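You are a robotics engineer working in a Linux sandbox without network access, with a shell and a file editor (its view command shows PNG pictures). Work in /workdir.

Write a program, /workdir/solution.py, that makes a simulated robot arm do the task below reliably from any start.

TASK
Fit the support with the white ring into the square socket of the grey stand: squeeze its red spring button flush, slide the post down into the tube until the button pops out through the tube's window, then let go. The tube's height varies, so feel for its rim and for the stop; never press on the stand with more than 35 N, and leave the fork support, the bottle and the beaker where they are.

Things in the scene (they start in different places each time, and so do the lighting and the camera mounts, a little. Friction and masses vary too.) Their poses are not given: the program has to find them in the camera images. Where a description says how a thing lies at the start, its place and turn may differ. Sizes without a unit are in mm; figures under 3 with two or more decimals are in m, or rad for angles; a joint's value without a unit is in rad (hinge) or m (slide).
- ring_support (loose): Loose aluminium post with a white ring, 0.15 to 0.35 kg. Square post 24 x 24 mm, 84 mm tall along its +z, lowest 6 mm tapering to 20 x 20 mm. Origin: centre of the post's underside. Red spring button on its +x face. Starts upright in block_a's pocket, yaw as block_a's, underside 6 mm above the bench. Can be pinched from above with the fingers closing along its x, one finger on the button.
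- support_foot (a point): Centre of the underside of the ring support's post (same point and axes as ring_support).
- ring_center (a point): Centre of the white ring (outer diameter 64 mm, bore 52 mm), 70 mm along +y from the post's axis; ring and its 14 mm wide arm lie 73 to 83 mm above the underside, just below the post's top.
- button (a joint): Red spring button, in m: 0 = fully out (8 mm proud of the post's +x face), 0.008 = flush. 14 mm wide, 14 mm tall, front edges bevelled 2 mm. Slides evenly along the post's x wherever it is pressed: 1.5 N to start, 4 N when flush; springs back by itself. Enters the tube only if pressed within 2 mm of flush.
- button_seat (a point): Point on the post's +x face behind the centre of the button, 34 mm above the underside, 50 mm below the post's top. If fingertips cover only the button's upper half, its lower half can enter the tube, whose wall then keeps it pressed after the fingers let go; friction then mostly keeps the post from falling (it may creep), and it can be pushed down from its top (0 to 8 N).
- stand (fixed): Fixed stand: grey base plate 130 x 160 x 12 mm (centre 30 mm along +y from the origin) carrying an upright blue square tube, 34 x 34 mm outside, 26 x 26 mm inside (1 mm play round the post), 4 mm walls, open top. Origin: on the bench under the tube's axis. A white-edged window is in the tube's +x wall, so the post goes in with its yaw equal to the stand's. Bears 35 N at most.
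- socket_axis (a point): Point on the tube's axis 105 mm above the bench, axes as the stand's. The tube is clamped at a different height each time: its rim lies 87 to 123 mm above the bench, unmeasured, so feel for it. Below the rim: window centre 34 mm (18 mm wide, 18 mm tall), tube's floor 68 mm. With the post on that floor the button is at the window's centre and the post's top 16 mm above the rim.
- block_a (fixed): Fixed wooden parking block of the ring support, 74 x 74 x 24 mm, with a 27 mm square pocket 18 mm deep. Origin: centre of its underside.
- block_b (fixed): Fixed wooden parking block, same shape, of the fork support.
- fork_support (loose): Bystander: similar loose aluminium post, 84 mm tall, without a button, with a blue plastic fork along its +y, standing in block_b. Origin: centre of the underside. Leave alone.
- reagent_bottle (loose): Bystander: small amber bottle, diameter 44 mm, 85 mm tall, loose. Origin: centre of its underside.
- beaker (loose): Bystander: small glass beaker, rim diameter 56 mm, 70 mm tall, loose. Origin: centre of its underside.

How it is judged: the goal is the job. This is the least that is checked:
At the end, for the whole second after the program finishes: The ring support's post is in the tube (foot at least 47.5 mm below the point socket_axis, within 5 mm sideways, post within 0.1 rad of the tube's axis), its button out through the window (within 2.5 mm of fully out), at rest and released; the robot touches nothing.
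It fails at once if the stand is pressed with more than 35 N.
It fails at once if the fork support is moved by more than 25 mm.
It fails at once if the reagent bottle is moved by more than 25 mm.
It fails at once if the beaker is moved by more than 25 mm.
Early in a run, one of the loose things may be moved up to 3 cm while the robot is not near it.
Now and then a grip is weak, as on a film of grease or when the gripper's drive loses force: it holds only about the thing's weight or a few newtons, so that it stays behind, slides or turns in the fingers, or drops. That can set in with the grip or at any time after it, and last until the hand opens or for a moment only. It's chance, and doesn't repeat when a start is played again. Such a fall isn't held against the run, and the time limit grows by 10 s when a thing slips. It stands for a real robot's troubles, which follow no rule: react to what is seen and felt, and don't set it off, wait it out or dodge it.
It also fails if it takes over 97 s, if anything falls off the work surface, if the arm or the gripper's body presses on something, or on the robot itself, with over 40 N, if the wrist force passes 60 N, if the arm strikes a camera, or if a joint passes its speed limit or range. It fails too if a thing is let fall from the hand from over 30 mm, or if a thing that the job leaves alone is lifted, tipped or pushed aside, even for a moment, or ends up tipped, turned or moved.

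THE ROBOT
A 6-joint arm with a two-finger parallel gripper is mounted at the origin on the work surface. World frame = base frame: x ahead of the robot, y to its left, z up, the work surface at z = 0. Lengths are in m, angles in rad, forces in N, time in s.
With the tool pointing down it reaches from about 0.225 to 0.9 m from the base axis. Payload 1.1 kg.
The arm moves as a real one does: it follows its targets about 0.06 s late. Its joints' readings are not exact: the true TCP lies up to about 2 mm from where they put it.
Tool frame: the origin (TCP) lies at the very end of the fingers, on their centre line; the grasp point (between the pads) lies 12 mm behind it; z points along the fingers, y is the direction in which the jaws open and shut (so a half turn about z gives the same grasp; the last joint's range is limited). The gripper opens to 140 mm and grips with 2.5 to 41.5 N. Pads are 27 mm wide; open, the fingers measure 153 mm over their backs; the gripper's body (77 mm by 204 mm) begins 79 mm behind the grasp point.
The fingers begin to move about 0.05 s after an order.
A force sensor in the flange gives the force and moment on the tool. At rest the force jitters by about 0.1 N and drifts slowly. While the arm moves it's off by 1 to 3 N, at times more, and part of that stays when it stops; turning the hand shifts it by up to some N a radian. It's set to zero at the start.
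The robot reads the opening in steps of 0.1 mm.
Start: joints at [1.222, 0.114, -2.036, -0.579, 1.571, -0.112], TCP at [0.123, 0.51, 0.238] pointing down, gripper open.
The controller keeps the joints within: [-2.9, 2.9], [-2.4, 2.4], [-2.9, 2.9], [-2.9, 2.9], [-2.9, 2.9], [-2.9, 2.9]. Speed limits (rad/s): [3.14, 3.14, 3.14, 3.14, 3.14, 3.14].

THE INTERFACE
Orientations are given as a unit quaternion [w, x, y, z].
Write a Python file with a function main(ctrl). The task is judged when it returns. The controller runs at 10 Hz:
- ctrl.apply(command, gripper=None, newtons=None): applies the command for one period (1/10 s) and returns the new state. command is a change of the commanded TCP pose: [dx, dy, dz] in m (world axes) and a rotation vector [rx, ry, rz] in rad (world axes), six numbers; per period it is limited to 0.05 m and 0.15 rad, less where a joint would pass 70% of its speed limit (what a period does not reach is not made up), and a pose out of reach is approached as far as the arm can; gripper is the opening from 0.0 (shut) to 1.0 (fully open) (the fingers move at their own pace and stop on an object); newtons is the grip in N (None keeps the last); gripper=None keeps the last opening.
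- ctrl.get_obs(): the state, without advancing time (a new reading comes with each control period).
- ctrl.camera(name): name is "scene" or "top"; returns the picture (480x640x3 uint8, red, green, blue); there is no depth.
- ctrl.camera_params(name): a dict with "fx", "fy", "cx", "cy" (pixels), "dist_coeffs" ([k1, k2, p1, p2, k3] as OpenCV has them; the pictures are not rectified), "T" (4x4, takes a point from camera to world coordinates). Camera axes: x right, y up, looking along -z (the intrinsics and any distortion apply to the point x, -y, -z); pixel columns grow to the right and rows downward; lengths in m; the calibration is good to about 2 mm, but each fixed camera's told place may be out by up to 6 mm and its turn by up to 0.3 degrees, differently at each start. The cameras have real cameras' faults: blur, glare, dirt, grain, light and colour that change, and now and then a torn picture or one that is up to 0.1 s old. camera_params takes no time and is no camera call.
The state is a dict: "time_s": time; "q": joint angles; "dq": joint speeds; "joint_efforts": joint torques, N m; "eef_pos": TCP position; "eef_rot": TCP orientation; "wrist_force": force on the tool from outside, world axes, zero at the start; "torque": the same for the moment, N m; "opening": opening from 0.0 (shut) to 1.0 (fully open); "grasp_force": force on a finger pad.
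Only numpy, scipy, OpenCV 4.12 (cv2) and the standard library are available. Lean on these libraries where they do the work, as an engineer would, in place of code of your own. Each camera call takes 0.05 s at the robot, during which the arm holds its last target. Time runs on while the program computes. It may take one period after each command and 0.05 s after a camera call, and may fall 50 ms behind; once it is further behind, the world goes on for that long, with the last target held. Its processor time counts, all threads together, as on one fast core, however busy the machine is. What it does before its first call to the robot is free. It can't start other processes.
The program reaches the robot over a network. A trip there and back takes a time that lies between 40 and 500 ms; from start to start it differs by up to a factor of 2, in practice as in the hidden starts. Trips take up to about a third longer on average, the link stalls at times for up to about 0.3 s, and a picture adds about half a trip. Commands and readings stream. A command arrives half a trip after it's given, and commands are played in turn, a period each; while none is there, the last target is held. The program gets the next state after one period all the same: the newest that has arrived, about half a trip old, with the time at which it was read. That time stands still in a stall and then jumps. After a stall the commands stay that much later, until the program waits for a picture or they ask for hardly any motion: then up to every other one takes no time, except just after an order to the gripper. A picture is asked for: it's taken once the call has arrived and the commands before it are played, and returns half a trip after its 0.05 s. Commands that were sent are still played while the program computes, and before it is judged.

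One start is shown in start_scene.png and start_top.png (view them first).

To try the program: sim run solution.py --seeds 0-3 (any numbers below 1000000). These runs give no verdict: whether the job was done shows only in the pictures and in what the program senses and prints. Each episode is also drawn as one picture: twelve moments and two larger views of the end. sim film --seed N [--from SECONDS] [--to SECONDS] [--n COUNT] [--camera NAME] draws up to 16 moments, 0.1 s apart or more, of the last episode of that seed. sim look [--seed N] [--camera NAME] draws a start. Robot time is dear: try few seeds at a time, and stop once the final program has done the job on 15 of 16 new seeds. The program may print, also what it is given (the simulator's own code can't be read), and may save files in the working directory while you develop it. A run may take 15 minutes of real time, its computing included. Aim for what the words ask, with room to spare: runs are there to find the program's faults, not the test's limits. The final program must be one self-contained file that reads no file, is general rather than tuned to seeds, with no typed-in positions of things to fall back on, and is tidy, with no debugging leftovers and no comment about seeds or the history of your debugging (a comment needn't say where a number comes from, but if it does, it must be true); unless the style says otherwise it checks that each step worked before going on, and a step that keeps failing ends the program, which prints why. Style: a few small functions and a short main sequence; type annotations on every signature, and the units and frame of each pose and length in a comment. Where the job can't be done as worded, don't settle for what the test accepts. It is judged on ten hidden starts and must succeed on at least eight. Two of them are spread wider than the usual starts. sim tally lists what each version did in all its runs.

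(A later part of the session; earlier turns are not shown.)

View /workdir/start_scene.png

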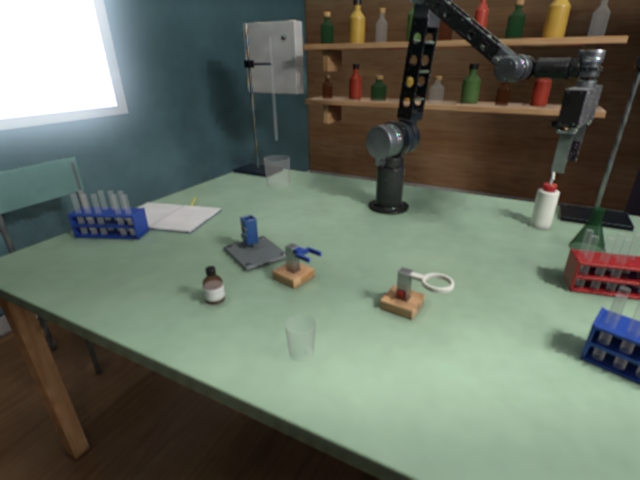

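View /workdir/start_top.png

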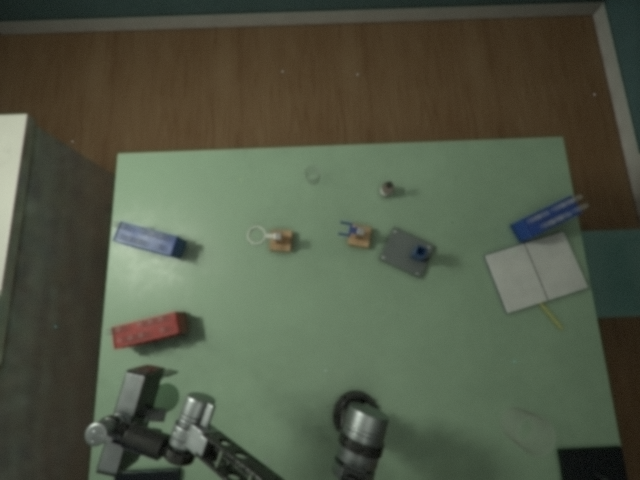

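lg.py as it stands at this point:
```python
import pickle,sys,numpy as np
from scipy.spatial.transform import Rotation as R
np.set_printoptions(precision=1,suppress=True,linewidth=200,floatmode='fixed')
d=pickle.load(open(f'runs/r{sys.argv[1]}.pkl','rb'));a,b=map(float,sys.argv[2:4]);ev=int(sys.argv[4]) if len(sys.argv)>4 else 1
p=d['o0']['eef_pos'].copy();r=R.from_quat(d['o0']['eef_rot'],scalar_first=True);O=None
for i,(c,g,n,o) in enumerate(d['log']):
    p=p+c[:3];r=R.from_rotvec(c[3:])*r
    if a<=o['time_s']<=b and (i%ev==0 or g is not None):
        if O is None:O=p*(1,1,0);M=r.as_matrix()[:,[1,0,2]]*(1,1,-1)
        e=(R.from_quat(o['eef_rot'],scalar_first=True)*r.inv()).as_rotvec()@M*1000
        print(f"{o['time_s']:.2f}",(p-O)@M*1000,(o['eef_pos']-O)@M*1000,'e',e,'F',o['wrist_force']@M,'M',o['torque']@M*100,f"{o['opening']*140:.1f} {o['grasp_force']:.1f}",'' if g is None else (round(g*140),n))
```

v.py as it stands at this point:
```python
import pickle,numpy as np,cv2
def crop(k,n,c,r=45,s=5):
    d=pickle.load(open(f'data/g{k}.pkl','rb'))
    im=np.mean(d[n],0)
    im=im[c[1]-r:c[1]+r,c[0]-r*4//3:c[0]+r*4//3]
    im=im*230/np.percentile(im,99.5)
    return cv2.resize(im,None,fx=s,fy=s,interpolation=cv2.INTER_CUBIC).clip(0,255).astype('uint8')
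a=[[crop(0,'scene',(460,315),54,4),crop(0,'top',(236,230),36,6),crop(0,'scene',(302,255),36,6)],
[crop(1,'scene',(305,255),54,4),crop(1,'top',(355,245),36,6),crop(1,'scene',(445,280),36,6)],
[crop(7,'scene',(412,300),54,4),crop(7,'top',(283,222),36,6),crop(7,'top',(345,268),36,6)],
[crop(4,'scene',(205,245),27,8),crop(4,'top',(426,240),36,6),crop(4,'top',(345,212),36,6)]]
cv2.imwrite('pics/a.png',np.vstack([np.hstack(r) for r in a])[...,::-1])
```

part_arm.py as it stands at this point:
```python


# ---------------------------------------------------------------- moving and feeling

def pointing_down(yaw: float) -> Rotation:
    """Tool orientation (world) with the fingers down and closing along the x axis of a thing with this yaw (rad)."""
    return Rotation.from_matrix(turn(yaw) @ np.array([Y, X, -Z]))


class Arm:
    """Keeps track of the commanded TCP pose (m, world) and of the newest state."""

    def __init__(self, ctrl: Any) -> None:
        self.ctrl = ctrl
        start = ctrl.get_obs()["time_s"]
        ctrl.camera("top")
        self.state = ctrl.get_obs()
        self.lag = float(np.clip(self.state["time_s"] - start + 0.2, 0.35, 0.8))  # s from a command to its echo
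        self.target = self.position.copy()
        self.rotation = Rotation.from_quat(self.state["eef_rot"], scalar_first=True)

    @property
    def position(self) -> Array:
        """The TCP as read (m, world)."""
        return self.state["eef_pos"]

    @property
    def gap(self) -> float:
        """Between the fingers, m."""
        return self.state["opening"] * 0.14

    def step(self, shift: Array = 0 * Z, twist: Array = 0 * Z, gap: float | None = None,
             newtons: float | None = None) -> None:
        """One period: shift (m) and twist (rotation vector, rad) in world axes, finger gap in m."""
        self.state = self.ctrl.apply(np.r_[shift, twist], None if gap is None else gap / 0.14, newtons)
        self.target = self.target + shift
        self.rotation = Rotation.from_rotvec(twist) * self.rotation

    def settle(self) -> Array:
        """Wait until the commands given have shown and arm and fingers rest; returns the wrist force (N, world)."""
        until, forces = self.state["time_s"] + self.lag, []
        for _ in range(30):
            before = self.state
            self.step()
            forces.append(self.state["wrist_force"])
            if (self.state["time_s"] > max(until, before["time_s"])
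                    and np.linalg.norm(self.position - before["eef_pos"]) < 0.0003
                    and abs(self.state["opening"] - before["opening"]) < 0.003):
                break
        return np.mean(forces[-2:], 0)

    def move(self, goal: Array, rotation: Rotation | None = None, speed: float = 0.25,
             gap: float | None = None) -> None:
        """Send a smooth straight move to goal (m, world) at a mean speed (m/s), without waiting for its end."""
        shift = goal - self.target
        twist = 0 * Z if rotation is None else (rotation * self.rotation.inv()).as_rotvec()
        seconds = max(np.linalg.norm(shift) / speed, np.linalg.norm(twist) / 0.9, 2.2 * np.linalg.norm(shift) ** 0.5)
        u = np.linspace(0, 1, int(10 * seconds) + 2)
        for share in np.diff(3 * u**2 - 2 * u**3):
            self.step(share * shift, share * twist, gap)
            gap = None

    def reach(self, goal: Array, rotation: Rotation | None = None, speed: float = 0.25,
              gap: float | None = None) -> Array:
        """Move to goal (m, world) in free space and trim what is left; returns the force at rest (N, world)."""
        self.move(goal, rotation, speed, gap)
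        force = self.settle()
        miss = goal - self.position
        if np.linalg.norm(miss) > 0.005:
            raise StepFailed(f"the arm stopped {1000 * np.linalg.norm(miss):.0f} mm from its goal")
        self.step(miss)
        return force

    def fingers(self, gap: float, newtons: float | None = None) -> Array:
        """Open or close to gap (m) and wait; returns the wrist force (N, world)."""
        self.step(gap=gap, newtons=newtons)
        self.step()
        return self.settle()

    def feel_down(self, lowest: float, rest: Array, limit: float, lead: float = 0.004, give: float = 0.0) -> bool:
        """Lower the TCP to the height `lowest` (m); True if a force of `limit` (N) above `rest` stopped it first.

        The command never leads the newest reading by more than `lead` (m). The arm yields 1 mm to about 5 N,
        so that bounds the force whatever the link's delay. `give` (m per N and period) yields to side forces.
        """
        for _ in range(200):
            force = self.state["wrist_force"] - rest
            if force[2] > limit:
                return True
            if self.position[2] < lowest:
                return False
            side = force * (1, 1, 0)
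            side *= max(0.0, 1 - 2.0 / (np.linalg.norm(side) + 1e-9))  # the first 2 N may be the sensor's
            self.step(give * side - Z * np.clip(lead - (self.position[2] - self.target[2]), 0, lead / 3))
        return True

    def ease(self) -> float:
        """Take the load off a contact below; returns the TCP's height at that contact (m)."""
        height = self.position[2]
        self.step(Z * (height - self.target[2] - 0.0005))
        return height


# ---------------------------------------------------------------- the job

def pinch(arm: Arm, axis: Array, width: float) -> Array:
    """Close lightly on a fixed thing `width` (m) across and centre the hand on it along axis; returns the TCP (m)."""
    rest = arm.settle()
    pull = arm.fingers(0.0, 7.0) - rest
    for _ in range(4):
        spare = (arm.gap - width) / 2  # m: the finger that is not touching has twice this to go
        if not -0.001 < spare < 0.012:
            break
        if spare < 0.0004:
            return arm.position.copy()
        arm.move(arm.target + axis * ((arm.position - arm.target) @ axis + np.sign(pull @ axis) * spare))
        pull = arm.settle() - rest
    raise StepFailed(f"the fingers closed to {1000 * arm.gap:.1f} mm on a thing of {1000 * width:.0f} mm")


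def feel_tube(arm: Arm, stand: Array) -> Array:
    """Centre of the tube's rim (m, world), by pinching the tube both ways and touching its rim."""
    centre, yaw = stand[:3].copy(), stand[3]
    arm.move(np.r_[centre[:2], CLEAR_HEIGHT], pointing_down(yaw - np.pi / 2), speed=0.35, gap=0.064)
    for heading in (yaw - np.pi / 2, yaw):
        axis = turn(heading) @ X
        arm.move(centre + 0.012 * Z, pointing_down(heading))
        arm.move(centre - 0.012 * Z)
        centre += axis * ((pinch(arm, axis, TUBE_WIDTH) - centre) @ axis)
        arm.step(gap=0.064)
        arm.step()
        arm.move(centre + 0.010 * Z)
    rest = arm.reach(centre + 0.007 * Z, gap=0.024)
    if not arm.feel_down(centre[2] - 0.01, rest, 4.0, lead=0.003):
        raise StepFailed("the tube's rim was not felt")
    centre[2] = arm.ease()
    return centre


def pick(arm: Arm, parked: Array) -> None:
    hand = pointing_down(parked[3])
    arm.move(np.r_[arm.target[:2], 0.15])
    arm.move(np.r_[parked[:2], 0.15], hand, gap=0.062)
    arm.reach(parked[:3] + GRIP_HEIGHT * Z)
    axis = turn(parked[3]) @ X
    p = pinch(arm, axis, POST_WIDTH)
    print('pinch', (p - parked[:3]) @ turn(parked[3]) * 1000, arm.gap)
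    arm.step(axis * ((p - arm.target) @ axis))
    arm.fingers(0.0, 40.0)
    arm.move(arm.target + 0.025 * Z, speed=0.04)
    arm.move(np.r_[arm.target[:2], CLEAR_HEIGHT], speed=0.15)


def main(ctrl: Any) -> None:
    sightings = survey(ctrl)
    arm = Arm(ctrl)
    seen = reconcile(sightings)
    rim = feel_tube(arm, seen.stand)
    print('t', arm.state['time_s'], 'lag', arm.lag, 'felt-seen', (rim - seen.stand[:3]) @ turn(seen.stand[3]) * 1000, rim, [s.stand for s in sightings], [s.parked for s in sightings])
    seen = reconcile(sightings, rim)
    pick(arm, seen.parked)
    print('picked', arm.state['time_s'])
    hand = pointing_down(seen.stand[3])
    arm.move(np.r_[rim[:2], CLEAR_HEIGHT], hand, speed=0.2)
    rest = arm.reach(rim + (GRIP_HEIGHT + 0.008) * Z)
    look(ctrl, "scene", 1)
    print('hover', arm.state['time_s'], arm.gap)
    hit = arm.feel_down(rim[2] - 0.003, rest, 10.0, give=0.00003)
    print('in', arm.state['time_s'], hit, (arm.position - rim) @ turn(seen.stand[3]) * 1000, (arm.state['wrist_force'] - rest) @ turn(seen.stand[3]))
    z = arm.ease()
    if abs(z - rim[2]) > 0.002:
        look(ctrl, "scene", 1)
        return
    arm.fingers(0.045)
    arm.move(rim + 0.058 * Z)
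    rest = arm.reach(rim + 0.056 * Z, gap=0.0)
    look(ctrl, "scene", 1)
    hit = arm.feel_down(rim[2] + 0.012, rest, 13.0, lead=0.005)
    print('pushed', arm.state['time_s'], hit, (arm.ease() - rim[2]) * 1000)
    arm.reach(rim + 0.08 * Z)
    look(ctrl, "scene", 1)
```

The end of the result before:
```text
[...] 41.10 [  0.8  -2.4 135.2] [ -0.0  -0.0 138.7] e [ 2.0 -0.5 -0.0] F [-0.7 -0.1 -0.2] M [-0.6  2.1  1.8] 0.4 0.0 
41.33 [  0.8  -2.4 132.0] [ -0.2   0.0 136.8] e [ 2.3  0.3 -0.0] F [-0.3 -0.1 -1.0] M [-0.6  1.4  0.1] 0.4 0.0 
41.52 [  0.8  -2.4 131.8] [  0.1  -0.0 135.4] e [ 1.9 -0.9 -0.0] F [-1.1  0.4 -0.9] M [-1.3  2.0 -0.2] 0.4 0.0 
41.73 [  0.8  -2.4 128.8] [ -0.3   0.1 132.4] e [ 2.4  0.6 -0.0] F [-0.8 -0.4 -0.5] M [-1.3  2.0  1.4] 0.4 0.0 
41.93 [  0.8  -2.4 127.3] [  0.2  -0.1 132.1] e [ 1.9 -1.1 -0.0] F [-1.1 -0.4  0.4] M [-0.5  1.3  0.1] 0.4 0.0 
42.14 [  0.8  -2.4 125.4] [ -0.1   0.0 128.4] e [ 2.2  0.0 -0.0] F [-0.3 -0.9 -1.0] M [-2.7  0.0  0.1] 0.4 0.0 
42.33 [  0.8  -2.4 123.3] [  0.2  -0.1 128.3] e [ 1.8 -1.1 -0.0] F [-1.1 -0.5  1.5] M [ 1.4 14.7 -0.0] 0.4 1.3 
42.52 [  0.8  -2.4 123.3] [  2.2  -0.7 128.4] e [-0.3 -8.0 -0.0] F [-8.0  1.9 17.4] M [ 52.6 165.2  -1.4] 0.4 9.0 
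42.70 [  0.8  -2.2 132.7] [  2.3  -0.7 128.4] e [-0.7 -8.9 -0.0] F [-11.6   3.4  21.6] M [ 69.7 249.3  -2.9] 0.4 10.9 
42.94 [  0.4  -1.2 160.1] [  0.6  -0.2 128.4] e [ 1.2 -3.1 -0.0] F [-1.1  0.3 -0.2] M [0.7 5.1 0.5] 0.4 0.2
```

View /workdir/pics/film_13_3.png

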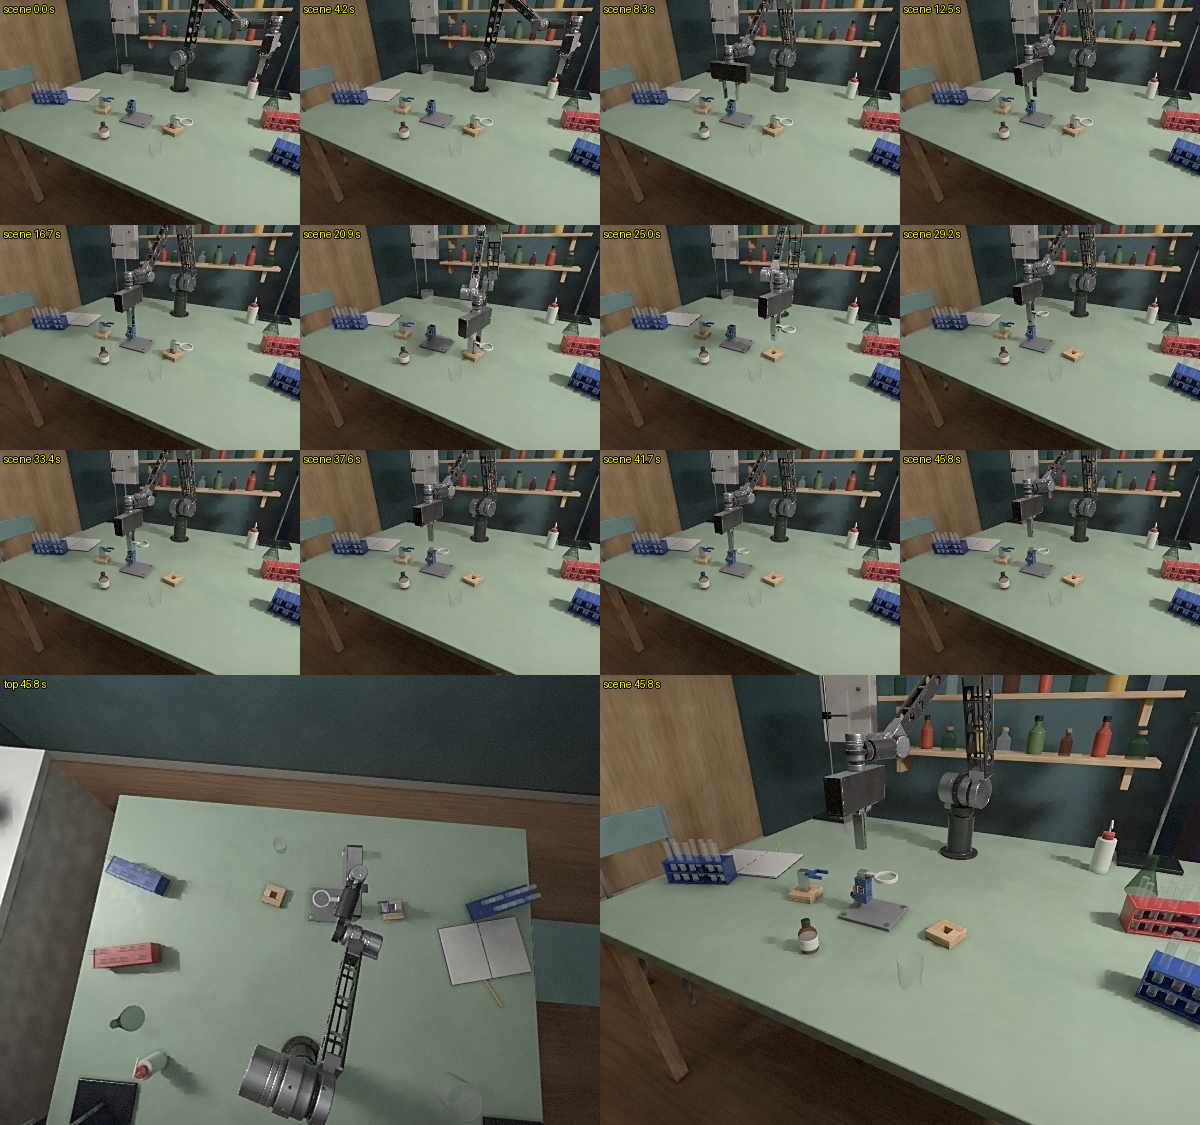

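```bash
cd /workdir; cat > pv.py <<'E'
import pickle,sys,numpy as np,cv2
exec(open('part_vision.py').read())
rows=[]
for r in sys.argv[1:]:
    d=pickle.load(open(f'runs/r{r}.pkl','rb'));p=d['par']['scene']
    v=View(None,np.array([[p["fx"], 0, p["cx"]], [0, p["fy"], p["cy"]], [0, 0, 1]]),p['T'],1)
    row=[]
    for n,im,o in [q for q in d['pics'][7:] if q[0]=='scene'][:4]:
        c=v.project(o['eef_pos']-.02*Z).astype(int)
        row.append(cv2.resize(im[c[1]-55:c[1]+55,c[0]-45:c[0]+65],(440,440),interpolation=cv2.INTER_CUBIC))
    rows.append(np.hstack(row+[np.zeros((440,440,3),'u1')]*(4-len(row))))
cv2.imwrite('pics/a.png',np.vstack(rows)[...,::-1])
E
python3 pv.py 7371 3341; python3 lg.py 7371 15 18.2;echo; python3 lg.py 7371 21.5 24 ; sim tally
```

View /workdir/pics/a.png

```text
15.02 [ -0.0  -0.0 119.6] [  1.1   2.3 106.0] e [ 2.0 -0.3  0.2] F [-1.4 -1.0 -2.1] M [-2.1  2.9  0.8] 63.9 0.0 (24, None)
15.12 [ -0.0  -0.0 118.1] [  0.4   2.2 114.3] e [ 1.6 -1.6  0.1] F [ 0.7 -0.4 -0.5] M [-1.8  0.8 -0.7] 64.0 0.0 
15.21 [ -0.0  -0.0 118.1] [  0.3   2.1 121.3] e [ 0.9 -4.1  0.1] F [-1.3 -0.1  0.2] M [-1.7  2.4  0.5] 64.0 0.0 
15.31 [ -0.0  -0.0 118.1] [  0.1   2.1 123.6] e [ 0.8 -4.3  0.1] F [-0.6  0.2 -0.8] M [-0.8 -0.2  0.4] 61.5 0.0 
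15.41 [ -0.0  -0.0 118.1] [  0.0   2.2 121.8] e [ 1.4 -2.6  0.1] F [-0.1 -0.4 -0.8] M [-1.1  0.1 -0.7] 43.8 0.0 
15.51 [ -0.0  -0.0 118.1] [ -0.5   2.3 119.5] e [ 2.0 -0.6  0.0] F [ 0.4 -0.2 -1.6] M [-1.1  0.9  0.1] 27.2 0.0 
15.62 [ -0.0  -0.0 118.1] [ -0.7   2.3 119.0] e [ 2.2 -0.1  0.0] F [-0.1 -0.3 -0.6] M [-2.1 -0.7  0.4] 24.3 0.0 
15.72 [ -0.0  -0.0 118.1] [ -0.7   2.4 119.0] e [ 2.1 -0.2  0.0] F [ 0.2 -0.6 -1.0] M [-1.3  0.1 -0.5] 24.0 0.0 
15.82 [  0.7  -2.4 117.2] [ -0.8   2.4 118.9] e [ 2.2 -0.1  0.0] F [ 0.0 -0.3 -0.9] M [-1.3  0.3 -1.2] 24.0 0.0 
15.91 [  0.7  -2.4 116.2] [ -0.9   2.4 118.9] e [ 2.2 -0.1  0.0] F [ 0.6 -0.4 -0.8] M [-1.3 -0.2 -0.4] 24.0 0.0 
16.02 [  0.7  -2.4 115.9] [ -0.9   2.4 118.9] e [ 2.2 -0.1  0.0] F [ 0.1 -0.7 -0.6] M [-1.4  0.2 -0.5] 24.0 0.0 
16.12 [  0.7  -2.4 115.9] [ -0.9   1.8 118.5] e [2.3 0.1 0.4] F [-0.7 -0.2 -0.3] M [-0.3  1.2 -0.2] 24.0 0.0 
16.22 [  0.7  -2.4 115.5] [ -1.0   0.3 117.0] e [ 2.7  1.3 -0.3] F [-0.5 -0.4  0.1] M [-1.8  0.7  0.4] 24.0 0.0 
16.30 [  0.7  -2.4 114.5] [ -0.8   0.1 116.3] e [ 2.7  1.3 -0.3] F [-0.2 -0.2  0.2] M [-1.5  1.4  0.2] 24.0 0.0 
16.41 [  0.7  -2.4 113.5] [ -0.7   0.1 116.3] e [ 2.6  0.9 -0.3] F [-0.9 -0.5  0.1] M [-1.3  0.2 -0.0] 24.0 0.0 
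16.52 [  0.7  -2.4 113.2] [ -0.4  -0.0 116.5] e [ 2.3  0.1 -0.3] F [-0.9 -0.1 -0.3] M [-0.3  1.9  1.0] 24.0 0.0 
16.59 [  0.7  -2.4 113.2] [ -0.2  -0.1 116.4] e [ 2.1 -0.5 -0.3] F [-1.0  0.2 -0.4] M [-1.2  0.6 -0.5] 24.0 0.0 
16.70 [  0.7  -2.4 113.2] [  0.2  -0.2 115.5] e [ 2.0 -1.1 -0.3] F [-1.0 -0.3 -0.2] M [-1.5  2.2  1.2] 24.0 0.0 
16.81 [  0.7  -2.4 112.5] [  0.4  -0.3 114.7] e [ 1.9 -1.2 -0.3] F [-1.4 -0.5 -1.1] M [-2.0  3.6  0.3] 24.0 0.0 
16.91 [  0.7  -2.4 111.7] [  0.5  -0.3 114.5] e [ 1.9 -1.3 -0.3] F [-0.9 -0.0 -0.8] M [-1.6  1.9  1.4] 24.0 0.0 
17.02 [  0.7  -2.4 111.5] [  0.2  -0.2 114.3] e [ 2.0 -0.9 -0.3] F [-0.6 -0.2 -0.8] M [-0.9  1.2  0.3] 24.0 0.0 
17.08 [  0.7  -2.4 111.3] [  0.1  -0.2 114.2] e [ 2.1 -0.7 -0.3] F [-0.7  0.2 -0.5] M [-1.6  2.2  0.7] 24.0 0.0 
17.20 [  0.7  -2.4 111.2] [  0.1  -0.2 113.6] e [ 2.0 -1.0 -0.3] F [-0.2  0.7 -0.3] M [0.1 0.7 1.8] 24.0 0.0 
17.31 [  0.7  -2.4 110.5] [ -0.2  -0.1 112.5] e [ 2.2 -0.2 -0.3] F [-0.0  0.5 -0.4] M [0.3 1.4 0.1] 24.0 0.0 
17.43 [  0.7  -2.4 109.5] [ -0.1  -0.1 112.3] e [ 2.2 -0.3 -0.3] F [-1.0  0.2  0.2] M [1.0 4.9 0.5] 24.0 0.1 
17.50 [  0.7  -2.4 109.3] [ -0.1  -0.1 112.3] e [ 2.1 -0.5 -0.3] F [-1.6  0.7  1.0] M [ 5.0 22.7 -0.7] 24.0 0.6 
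17.62 [  0.7  -2.4 109.3] [ -0.0  -0.1 112.3] e [ 2.0 -1.0 -0.3] F [-4.4  1.5  6.0] M [24.5 92.5 -1.3] 24.0 3.1 
17.71 [  0.7  -2.4 111.8] [  0.0  -0.1 112.2] e [ 1.7 -1.8 -0.3] F [-9.3  3.2 13.3] M [ 56.3 207.4  -3.7] 24.0 6.8 
17.82 [  0.7  -2.4 115.7] [  0.1  -0.2 112.2] e [ 1.3 -2.8 -0.3] F [-12.1   4.3  17.8] M [ 78.8 276.1  -5.3] 24.1 8.9 
17.90 [  0.7  -2.4 125.2] [  0.1  -0.2 112.2] e [ 1.3 -3.0 -0.3] F [-12.1   3.9  17.7] M [ 80.0 278.1  -5.0] 24.1 8.9 
18.02 [  0.7  -2.4 136.5] [  0.0  -0.1 112.3] e [ 1.4 -2.7 -0.3] F [-6.7  2.1  8.7] M [ 45.1 144.4  -2.3] 24.1 4.4 
18.08 [  0.7  -2.4 146.0] [ -0.5   0.0 112.4] e [ 2.1 -0.6 -0.3] F [ 0.0  0.3 -0.5] M [ 0.1  0.1 -0.6] 24.0 0.0 
18.20 [  0.7  -2.4 150.0] [ -1.7   0.4 116.1] e [ 3.7  4.6 -0.3] F [ 0.3 -1.1 -1.6] M [-0.9  0.6 -0.4] 24.0 0.0 

21.50 [-0.0 -0.0 40.4] [-1.4  1.8 41.8] e [ 2.3 -0.9 -0.8] F [ 0.4 -0.5 -0.9] M [-1.3 -0.1 -0.9] 62.0 0.0 
21.61 [-0.0 -0.0 40.4] [-1.5  1.8 41.6] e [ 2.1 -0.5 -0.7] F [ 0.2 -0.9 -1.0] M [-0.8 -0.7  0.1] 62.0 0.0 
21.72 [-0.0 -0.0 40.4] [-1.6  1.7 41.4] e [ 2.0 -0.2 -0.6] F [ 0.5 -0.6 -0.2] M [-0.6 -1.3  0.3] 62.0 0.0 (0, 7.0)
21.82 [-0.0 -0.0 40.4] [-1.6  1.7 41.3] e [ 1.9 -0.0 -0.5] F [ 0.2 -0.1 -0.1] M [-1.6  0.0  0.5] 62.0 0.0 
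21.90 [-0.0 -0.0 40.4] [-1.5  1.8 41.3] e [ 2.0 -0.1 -0.5] F [ 0.6 -0.3 -0.7] M [-1.7 -0.4 -0.3] 62.0 0.0 
21.98 [-0.0 -0.0 40.4] [-1.4  1.8 41.3] e [ 2.0 -0.3 -0.5] F [ 0.5 -0.7 -0.4] M [-0.5 -1.7 -0.1] 61.8 0.0 
22.12 [-0.0 -0.0 40.4] [-1.4  1.8 41.3] e [ 2.0 -0.4 -0.5] F [ 1.6 -0.7 -0.8] M [ -0.0 -29.5   0.1] 40.0 0.8 
22.20 [-0.0 -0.0 40.4] [-0.8  2.0 41.7] e [ 2.5 -1.8 -0.5] F [ 1.5 -0.5 -2.4] M [-12.6 -26.0   0.1] 24.0 7.3 
22.32 [-0.0 -0.0 40.4] [-0.8  2.1 41.7] e [ 2.6 -1.7 -0.4] F [ 0.4 -0.4 -0.1] M [-1.1 -1.6 -0.1] 24.0 7.0 
22.40 [-0.0 -0.0 40.4] [-0.8  2.1 41.7] e [ 2.6 -1.7 -0.4] F [-0.0 -0.4 -0.4] M [ 0.5 -0.5 -0.7] 24.0 7.0 
22.51 [-0.0 -0.0 40.4] [-0.8  2.1 41.7] e [ 2.6 -1.7 -0.4] F [ 0.0 -0.2 -0.2] M [-0.6 -0.1 -0.2] 24.0 7.0 
22.61 [-0.8 -0.0 40.4] [-0.8  2.1 41.7] e [ 2.6 -1.7 -0.4] F [ 0.6 -0.3 -0.2] M [ 3.1 -7.8 -1.2] 24.0 7.0 
22.71 [-0.8 -0.0 40.4] [-0.9  2.1 41.7] e [ 2.6 -1.6 -0.4] F [0.5 0.0 0.5] M [  4.4 -12.2  -0.5] 24.0 7.0 (0, 40.0)
22.82 [-0.8 -0.0 40.4] [-0.9  2.1 41.7] e [ 2.5 -1.5 -0.4] F [ 0.7 -0.1  0.4] M [  4.6 -14.6   0.1] 24.0 7.0 
22.92 [-0.8 -0.0 40.4] [-0.9  2.1 41.7] e [ 2.5 -1.5 -0.3] F [ 0.6 -0.6  1.3] M [-11.7 -11.5  -0.4] 24.0 7.0 
23.02 [-0.8 -0.0 40.4] [-1.1  2.3 41.6] e [ 2.4 -1.5  0.1] F [ 1.7 -0.7  1.9] M [-10.5 -17.2  -2.2] 23.9 40.0 
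23.11 [-0.8 -0.0 40.4] [-1.3  2.3 41.6] e [ 2.5 -1.4  0.3] F [ 1.3 -0.3  2.4] M [ -0.1 -21.9  -1.0] 23.9 40.0 
23.21 [-0.8 -0.0 40.4] [-1.6  2.3 41.6] e [ 2.5 -1.2  0.3] F [1.5 0.0 2.6] M [  1.8 -21.7  -2.1] 23.9 40.0 
23.30 [-0.8 -0.0 40.4] [-1.8  2.3 41.6] e [ 2.5 -1.1  0.3] F [2.1 0.2 2.4] M [  4.6 -23.6  -0.0] 23.9 40.0 
23.41 [-0.8 -0.0 40.4] [-1.9  2.3 41.6] e [ 2.6 -1.1  0.2] F [1.6 0.0 2.7] M [  3.8 -24.7  -1.0] 23.9 40.0 
23.52 [-0.8 -0.0 40.4] [-2.0  2.3 41.6] e [ 2.6 -1.1  0.2] F [1.9 0.1 2.7] M [  6.2 -24.1  -0.7] 23.9 40.0 
23.62 [-0.8 -0.0 41.8] [-2.1  2.3 41.6] e [ 2.6 -1.1  0.2] F [1.8 0.2 2.9] M [  5.0 -26.5  -0.4] 23.9 40.0 
23.71 [-0.8 -0.0 45.4] [-2.1  2.3 41.6] e [ 2.6 -1.1  0.1] F [1.7 0.1 2.8] M [  6.6 -26.9  -1.2] 23.9 40.0 
23.81 [-0.8 -0.0 50.3] [-2.1  2.3 41.6] e [ 2.6 -1.1  0.1] F [1.5 0.4 3.3] M [  8.5 -25.8  -1.1] 23.9 40.0 
23.92 [-0.8 -0.0 55.6] [-2.4  2.1 41.7] e [ 2.4 -0.7 -0.0] F [ 4.3  1.2 -2.8] M [ 15.8 -93.3  -3.9] 23.9 40.0 
version 1, grab.py: 8 runs, on seeds 0-7; peak wrist force 0 N, highest fall 0 mm, largest shift of a thing to be left alone 0 mm
version 2, e1.py: 1 runs, on seeds 0; peak wrist force 11 N, highest fall 0 mm, largest shift of a thing to be left alone 0 mm
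version 3, dev.py: 4 runs, on seeds 1-4; peak wrist force 27 N, highest fall 10 mm, largest shift of a thing to be left alone 0 mm
The program as it stands hasn't run.
```

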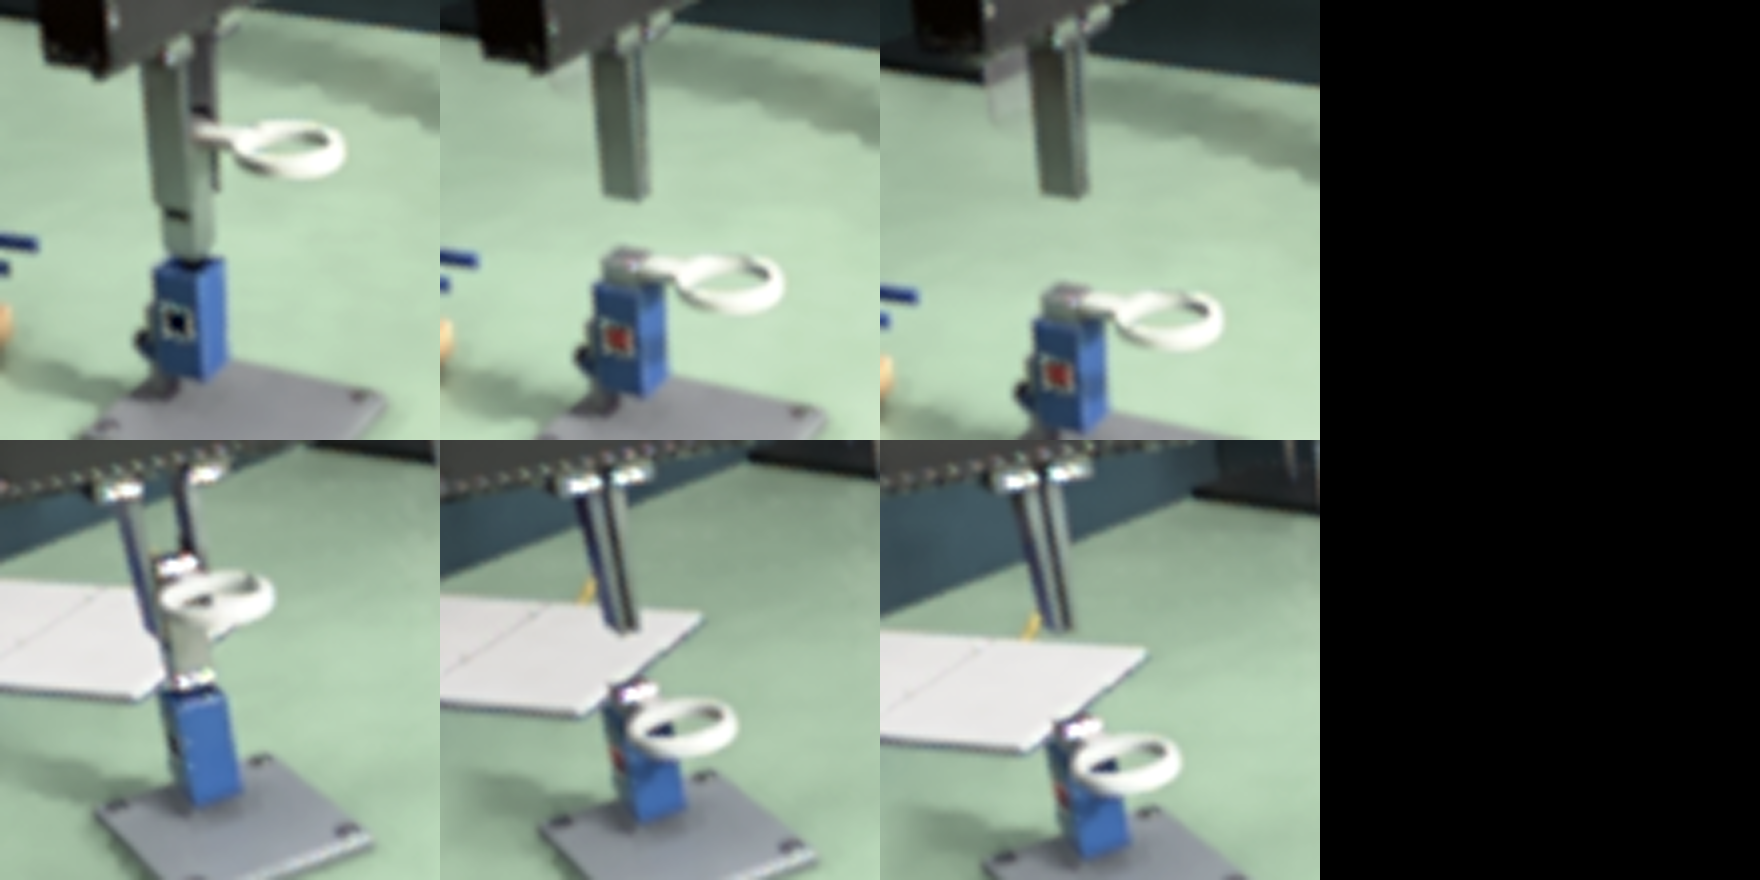

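```bash
cd /workdir; python3 - <<'E'
s=open('part_arm.py').read()
a=s.index("    def reach(");b=s.index("    def fingers(")
s=s[:a]+'''    def reach(self, goal: Array, rotation: Rotation | None = None, speed: float = 0.25,
              gap: float | None = None) -> Array:
        """Move to goal (m, world) in free space and trim what is left; returns the force at rest (N, world).

        Long moves fall a few mm short of the sum of their commands, so the target is taken anew from the readings.
        """
        self.move(goal, rotation, speed, gap)
        force = self.settle()
        self.target = self.position.copy()
        self.rotation = Rotation.from_quat(self.state["eef_rot"], scalar_first=True)
        miss = np.linalg.norm(goal - self.target)
        if miss > 0.025:
            raise StepFailed(f"the arm stopped {1000 * miss:.0f} mm from its goal")
        self.move(goal, rotation)
        return force

'''+s[b:]
a=s.index("    def feel_down(");b=s.index("    def ease(")
s=s[:a]+'''    def feel_down(self, stop: float, rest: Array, limit: float, give: float = 0.0) -> bool:
        """Lower the TCP to a stop expected no lower than `stop` (m); True once `limit` (N) above `rest` is felt.

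        The arm yields like a spring, so keeping the command close to the newest reading bounds the force
        whatever the link's delay. `give` (m per N and period) lets the hand yield to side forces.
        """
        yielding = np.sum(self.position[:2] ** 2) / 2400  # m/N
        lead, lowest, waited = min(25 * yielding, 0.005), stop - 2 * limit * yielding, 0.0
        for _ in range(250):
            force = self.state["wrist_force"] - rest
            if force[2] > limit:
                return True
            side = force * (1, 1, 0)
            side *= max(0.0, 1 - 2.0 / (np.linalg.norm(side) + 1e-9))  # the first 2 N may be the sensor's
            drop = np.clip(self.target[2] - max(self.position[2] - lead, lowest), 0, lead / 3)
            waited = waited + 0.1 if drop < 1e-4 else 0.0
            if waited > self.lag + 0.4:
                break
            self.step(give * side - drop * Z)
        return False

'''+s[b:]
s=s.replace("arm.move(arm.target + axis * ((arm.position - arm.target) @ axis + np.sign(pull @ axis) * spare))","arm.move(arm.target + axis * np.sign(pull @ axis) * (spare + 0.002))")
a=s.index("    arm.move(np.r_[centre[:2], CLEAR");b=s.index("        raise StepFailed(\"the tube's rim")
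s=s[:a]+'''    arm.move(np.r_[centre[:2], 0.16], pointing_down(yaw - np.pi / 2), speed=0.35, gap=0.064)
    for heading in (yaw - np.pi / 2, yaw):
        axis = turn(heading) @ X
        arm.reach(centre + 0.014 * Z, pointing_down(heading))
        arm.move(centre - 0.012 * Z)
        centre += axis * ((pinch(arm, axis, TUBE_WIDTH) - centre) @ axis)
        arm.step(gap=0.064)
        arm.step()
        arm.move(centre + 0.010 * Z)
    rest = arm.reach(centre + 0.006 * Z, gap=0.024)
    if not arm.feel_down(centre[2] - 0.008, rest, 3.0):
'''+s[b:]
s=s.replace('''    arm.move(np.r_[parked[:2], 0.15], hand, gap=0.062)
''','''    arm.move(np.r_[parked[:2], 0.15], hand, gap=0.062)
    arm.reach(np.r_[parked[:2], 0.11])
''')
s=s.replace("arm.feel_down(rim[2] - 0.003, rest, 10.0,","arm.feel_down(rim[2], rest, 8.0,").replace("rim[2] + 0.012, rest, 13.0, lead=0.005","rim[2] + 0.016, rest, 10.0")
s=s.replace("(GRIP_HEIGHT + 0.008)","(GRIP_HEIGHT + 0.008)")
s=s.replace('''    arm.fingers(0.045)
''','''    arm.step(0.0012 * Z)
    arm.fingers(0.0, 2.5)
    for g in np.arange(0.022, 0.029, 0.0002):
        arm.step(gap=g)
    arm.fingers(0.045, 10)
''')
open('part_arm.py','w').write(s)
E
cat part_vision.py part_arm.py part_dbg.py > dev.py; sim run dev.py --seeds 8-13 | cut -c1-260; sim tally
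```

```text
seed 8: ran (81.2 s, 2.3 s of it while the program computed)
  peaks (forces smoothed over 0.04 s; joint_speed as a share of its limit): {'wrist_N': 26.71, 'joint_speed': 0.48}
  printed:
    runs/r2309.pkl
    t 22.575 lag 0.8 felt-seen [-2.868  0.668  1.419] [ 0.412 -0.092  0.103] [array([ 0.413, -0.092,  0.112,  0.205]), array([ 0.418, -0.09 ,  0.101,  0.173])] [array([0.51 , 0.277, 0.006, 0.223]), array([0.518, 0.28 , 0.006, 0.18 ])]
    pinch [-0.336 -0.045 35.084] 0.024001718705242054
    picked 32.25
    hover 35.6583 0.023861357777141223
    in 53.3417 True [ 0.689 -0.229  0.007] [-5.829  4.038 13.004]
    pushed 77.3333 True 16.146619976053877
seed 9: ran (53.53 s, 2.37 s of it while the program computed)
  peaks (forces smoothed over 0.04 s; joint_speed as a share of its limit): {'wrist_N': 26.34, 'joint_speed': 0.42}
  printed:
    runs/r6439.pkl
    t 18.3667 lag 0.6249999999999998 felt-seen [-1.614 -2.208 -0.209] [0.532 0.289 0.1  ] [array([0.539, 0.291, 0.107, 0.178]), array([0.528, 0.291, 0.1  , 0.196])] [array([ 0.504, -0.07 ,  0.006,  0.545]), array([ 0.497, -0.068,  0.006,  0.54 ])]
    pinch [-0.684 -0.656 35.211] 0.02442280148954454
    picked 27.1583
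    hover 30.3667 0.023861357777141223
    in 37.1083 True [ 0.496  0.052 -0.01 ] [-11.665  -2.623  15.813]
    pushed 50.1083 True 16.17930482762117
seed 10: ran (61.18 s, 2.46 s of it while the program computed)
  peaks (forces smoothed over 0.04 s; joint_speed as a share of its limit): {'wrist_N': 30.85, 'joint_speed': 0.42}
  printed:
    runs/r0847.pkl
    t 20.6917 lag 0.7416999999999996 felt-seen [ 1.133 -2.918  0.439] [0.498 0.283 0.111] [array([ 0.499,  0.283,  0.117, -0.364]), array([ 0.499,  0.287,  0.11 , -0.354])] [array([ 0.492, -0.109,  0.006, -0.117]), array([ 0.496, -0.103,  0.006, -0.101])]
    pinch [-0.315  0.033 35.042] 0.024001718705242054
    picked 30.275
    hover 33.775 0.023861357777141223
    in 42.5 True [0.252 0.08  0.023] [-3.411 -3.926  8.042]
    pushed 57.4917 True 16.206534763875695
seed 11: ran (53.64 s, 2.28 s of it while the program computed)
  peaks (forces smoothed over 0.04 s; joint_speed as a share of its limit): {'wrist_N': 22.4, 'joint_speed': 0.53}
  printed:
    runs/r2396.pkl
    t 18.55 lag 0.5833999999999999 felt-seen [ 1.976  3.028 -0.99 ] [ 0.469 -0.342  0.091] [array([ 0.464, -0.341,  0.094, -0.465]), array([ 0.47 , -0.344,  0.092, -0.457])] [array([ 0.534,  0.147,  0.006, -0.36 ]), array([ 0.539,  0.143,  0.006, -0.363])]
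    pinch [ 0.487 -0.444 35.395] 0.024001718705242054
    picked 27.5667
    hover 31.3667 0.023861357777141223
    in 37.275 True [ 0.952 -0.244 -0.003] [-3.58   0.553  9.576]
    pushed 50.3083 True 16.000804496451664
seed 12: ran (60.55 s, 2.26 s of it while the program computed)
  peaks (forces smoothed over 0.04 s; joint_speed as a share of its limit): {'wrist_N': 25.39, 'joint_speed': 0.42}
  printed:
    runs/r8659.pkl
    t 19.7167 lag 0.7334000000000003 felt-seen [-0.701 -3.061  0.816] [0.467 0.266 0.095] [array([ 0.469,  0.271,  0.093, -0.337]), array([ 0.475,  0.269,  0.094, -0.339])] [array([ 0.645, -0.13 ,  0.006, -0.229]), array([ 0.65 , -0.129,  0.006, -0.232])]
    pinch [ 0.455  0.051 35.715] 0.024001718705242054
    picked 29.3833
    hover 33.0083 0.023861357777141223
    in 41.1583 True [0.175 0.094 0.008] [-5.06  -4.023  9.492]
    pushed 56.95 True 16.18463500912874
seed 13: stopped at 16.43 s: the program stopped with an error, or used up its computing time (16.43 s, 2.32 s of it while the program computed)
  peaks (forces smoothed over 0.04 s; joint_speed as a share of its limit): {'wrist_N': 21.95, 'joint_speed': 0.23}
  printed:
    Traceback (most recent call last):
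      File "/workdir/dev.py", line 483, in main
        try: _main(r)
             ~~~~~^^^
      File "/workdir/dev.py", line 438, in main
        rim = feel_tube(arm, seen.stand)
      File "/workdir/dev.py", line 408, in feel_tube
        centre += axis * ((pinch(arm, axis, TUBE_WIDTH) - centre) @ axis)
                           ~~~~~^^^^^^^^^^^^^^^^^^^^^^^
      File "/workdir/dev.py", line 397, in pinch
        raise StepFailed(f"the fingers closed to {1000 * arm.gap:.1f} mm on a thing of {1000 * width:.0f} mm")
    program.StepFailed: the fingers closed to 43.5 mm on a thing of 34 mm
    runs/r5653.pkl
seed 8 drawn, picture: /workdir/pics/film_19_8.png
seed 9 drawn, picture: /workdir/pics/film_19_9.png
seed 10 drawn, picture: /workdir/pics/film_19_10.png
seed 11 drawn, picture: /workdir/pics/film_19_11.png
seed 12 drawn, picture: /workdir/pics/film_19_12.png
seed 13 drawn, picture: /workdir/pics/film_19_13.png
6 run
version 1, grab.py: 8 runs, on seeds 0-7; peak wrist force 0 N, highest fall 0 mm, largest shift of a thing to be left alone 0 mm
version 2, e1.py: 1 runs, on seeds 0; peak wrist force 11 N, highest fall 0 mm, largest shift of a thing to be left alone 0 mm
version 3, dev.py: 4 runs, on seeds 1-4; peak wrist force 27 N, highest fall 10 mm, largest shift of a thing to be left alone 0 mm
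version 4, dev.py: 6 runs, on seeds 8-13; peak wrist force 31 N, highest fall 4 mm, largest shift of a thing to be left alone 0 mm
The program as it stands hasn't run.
```

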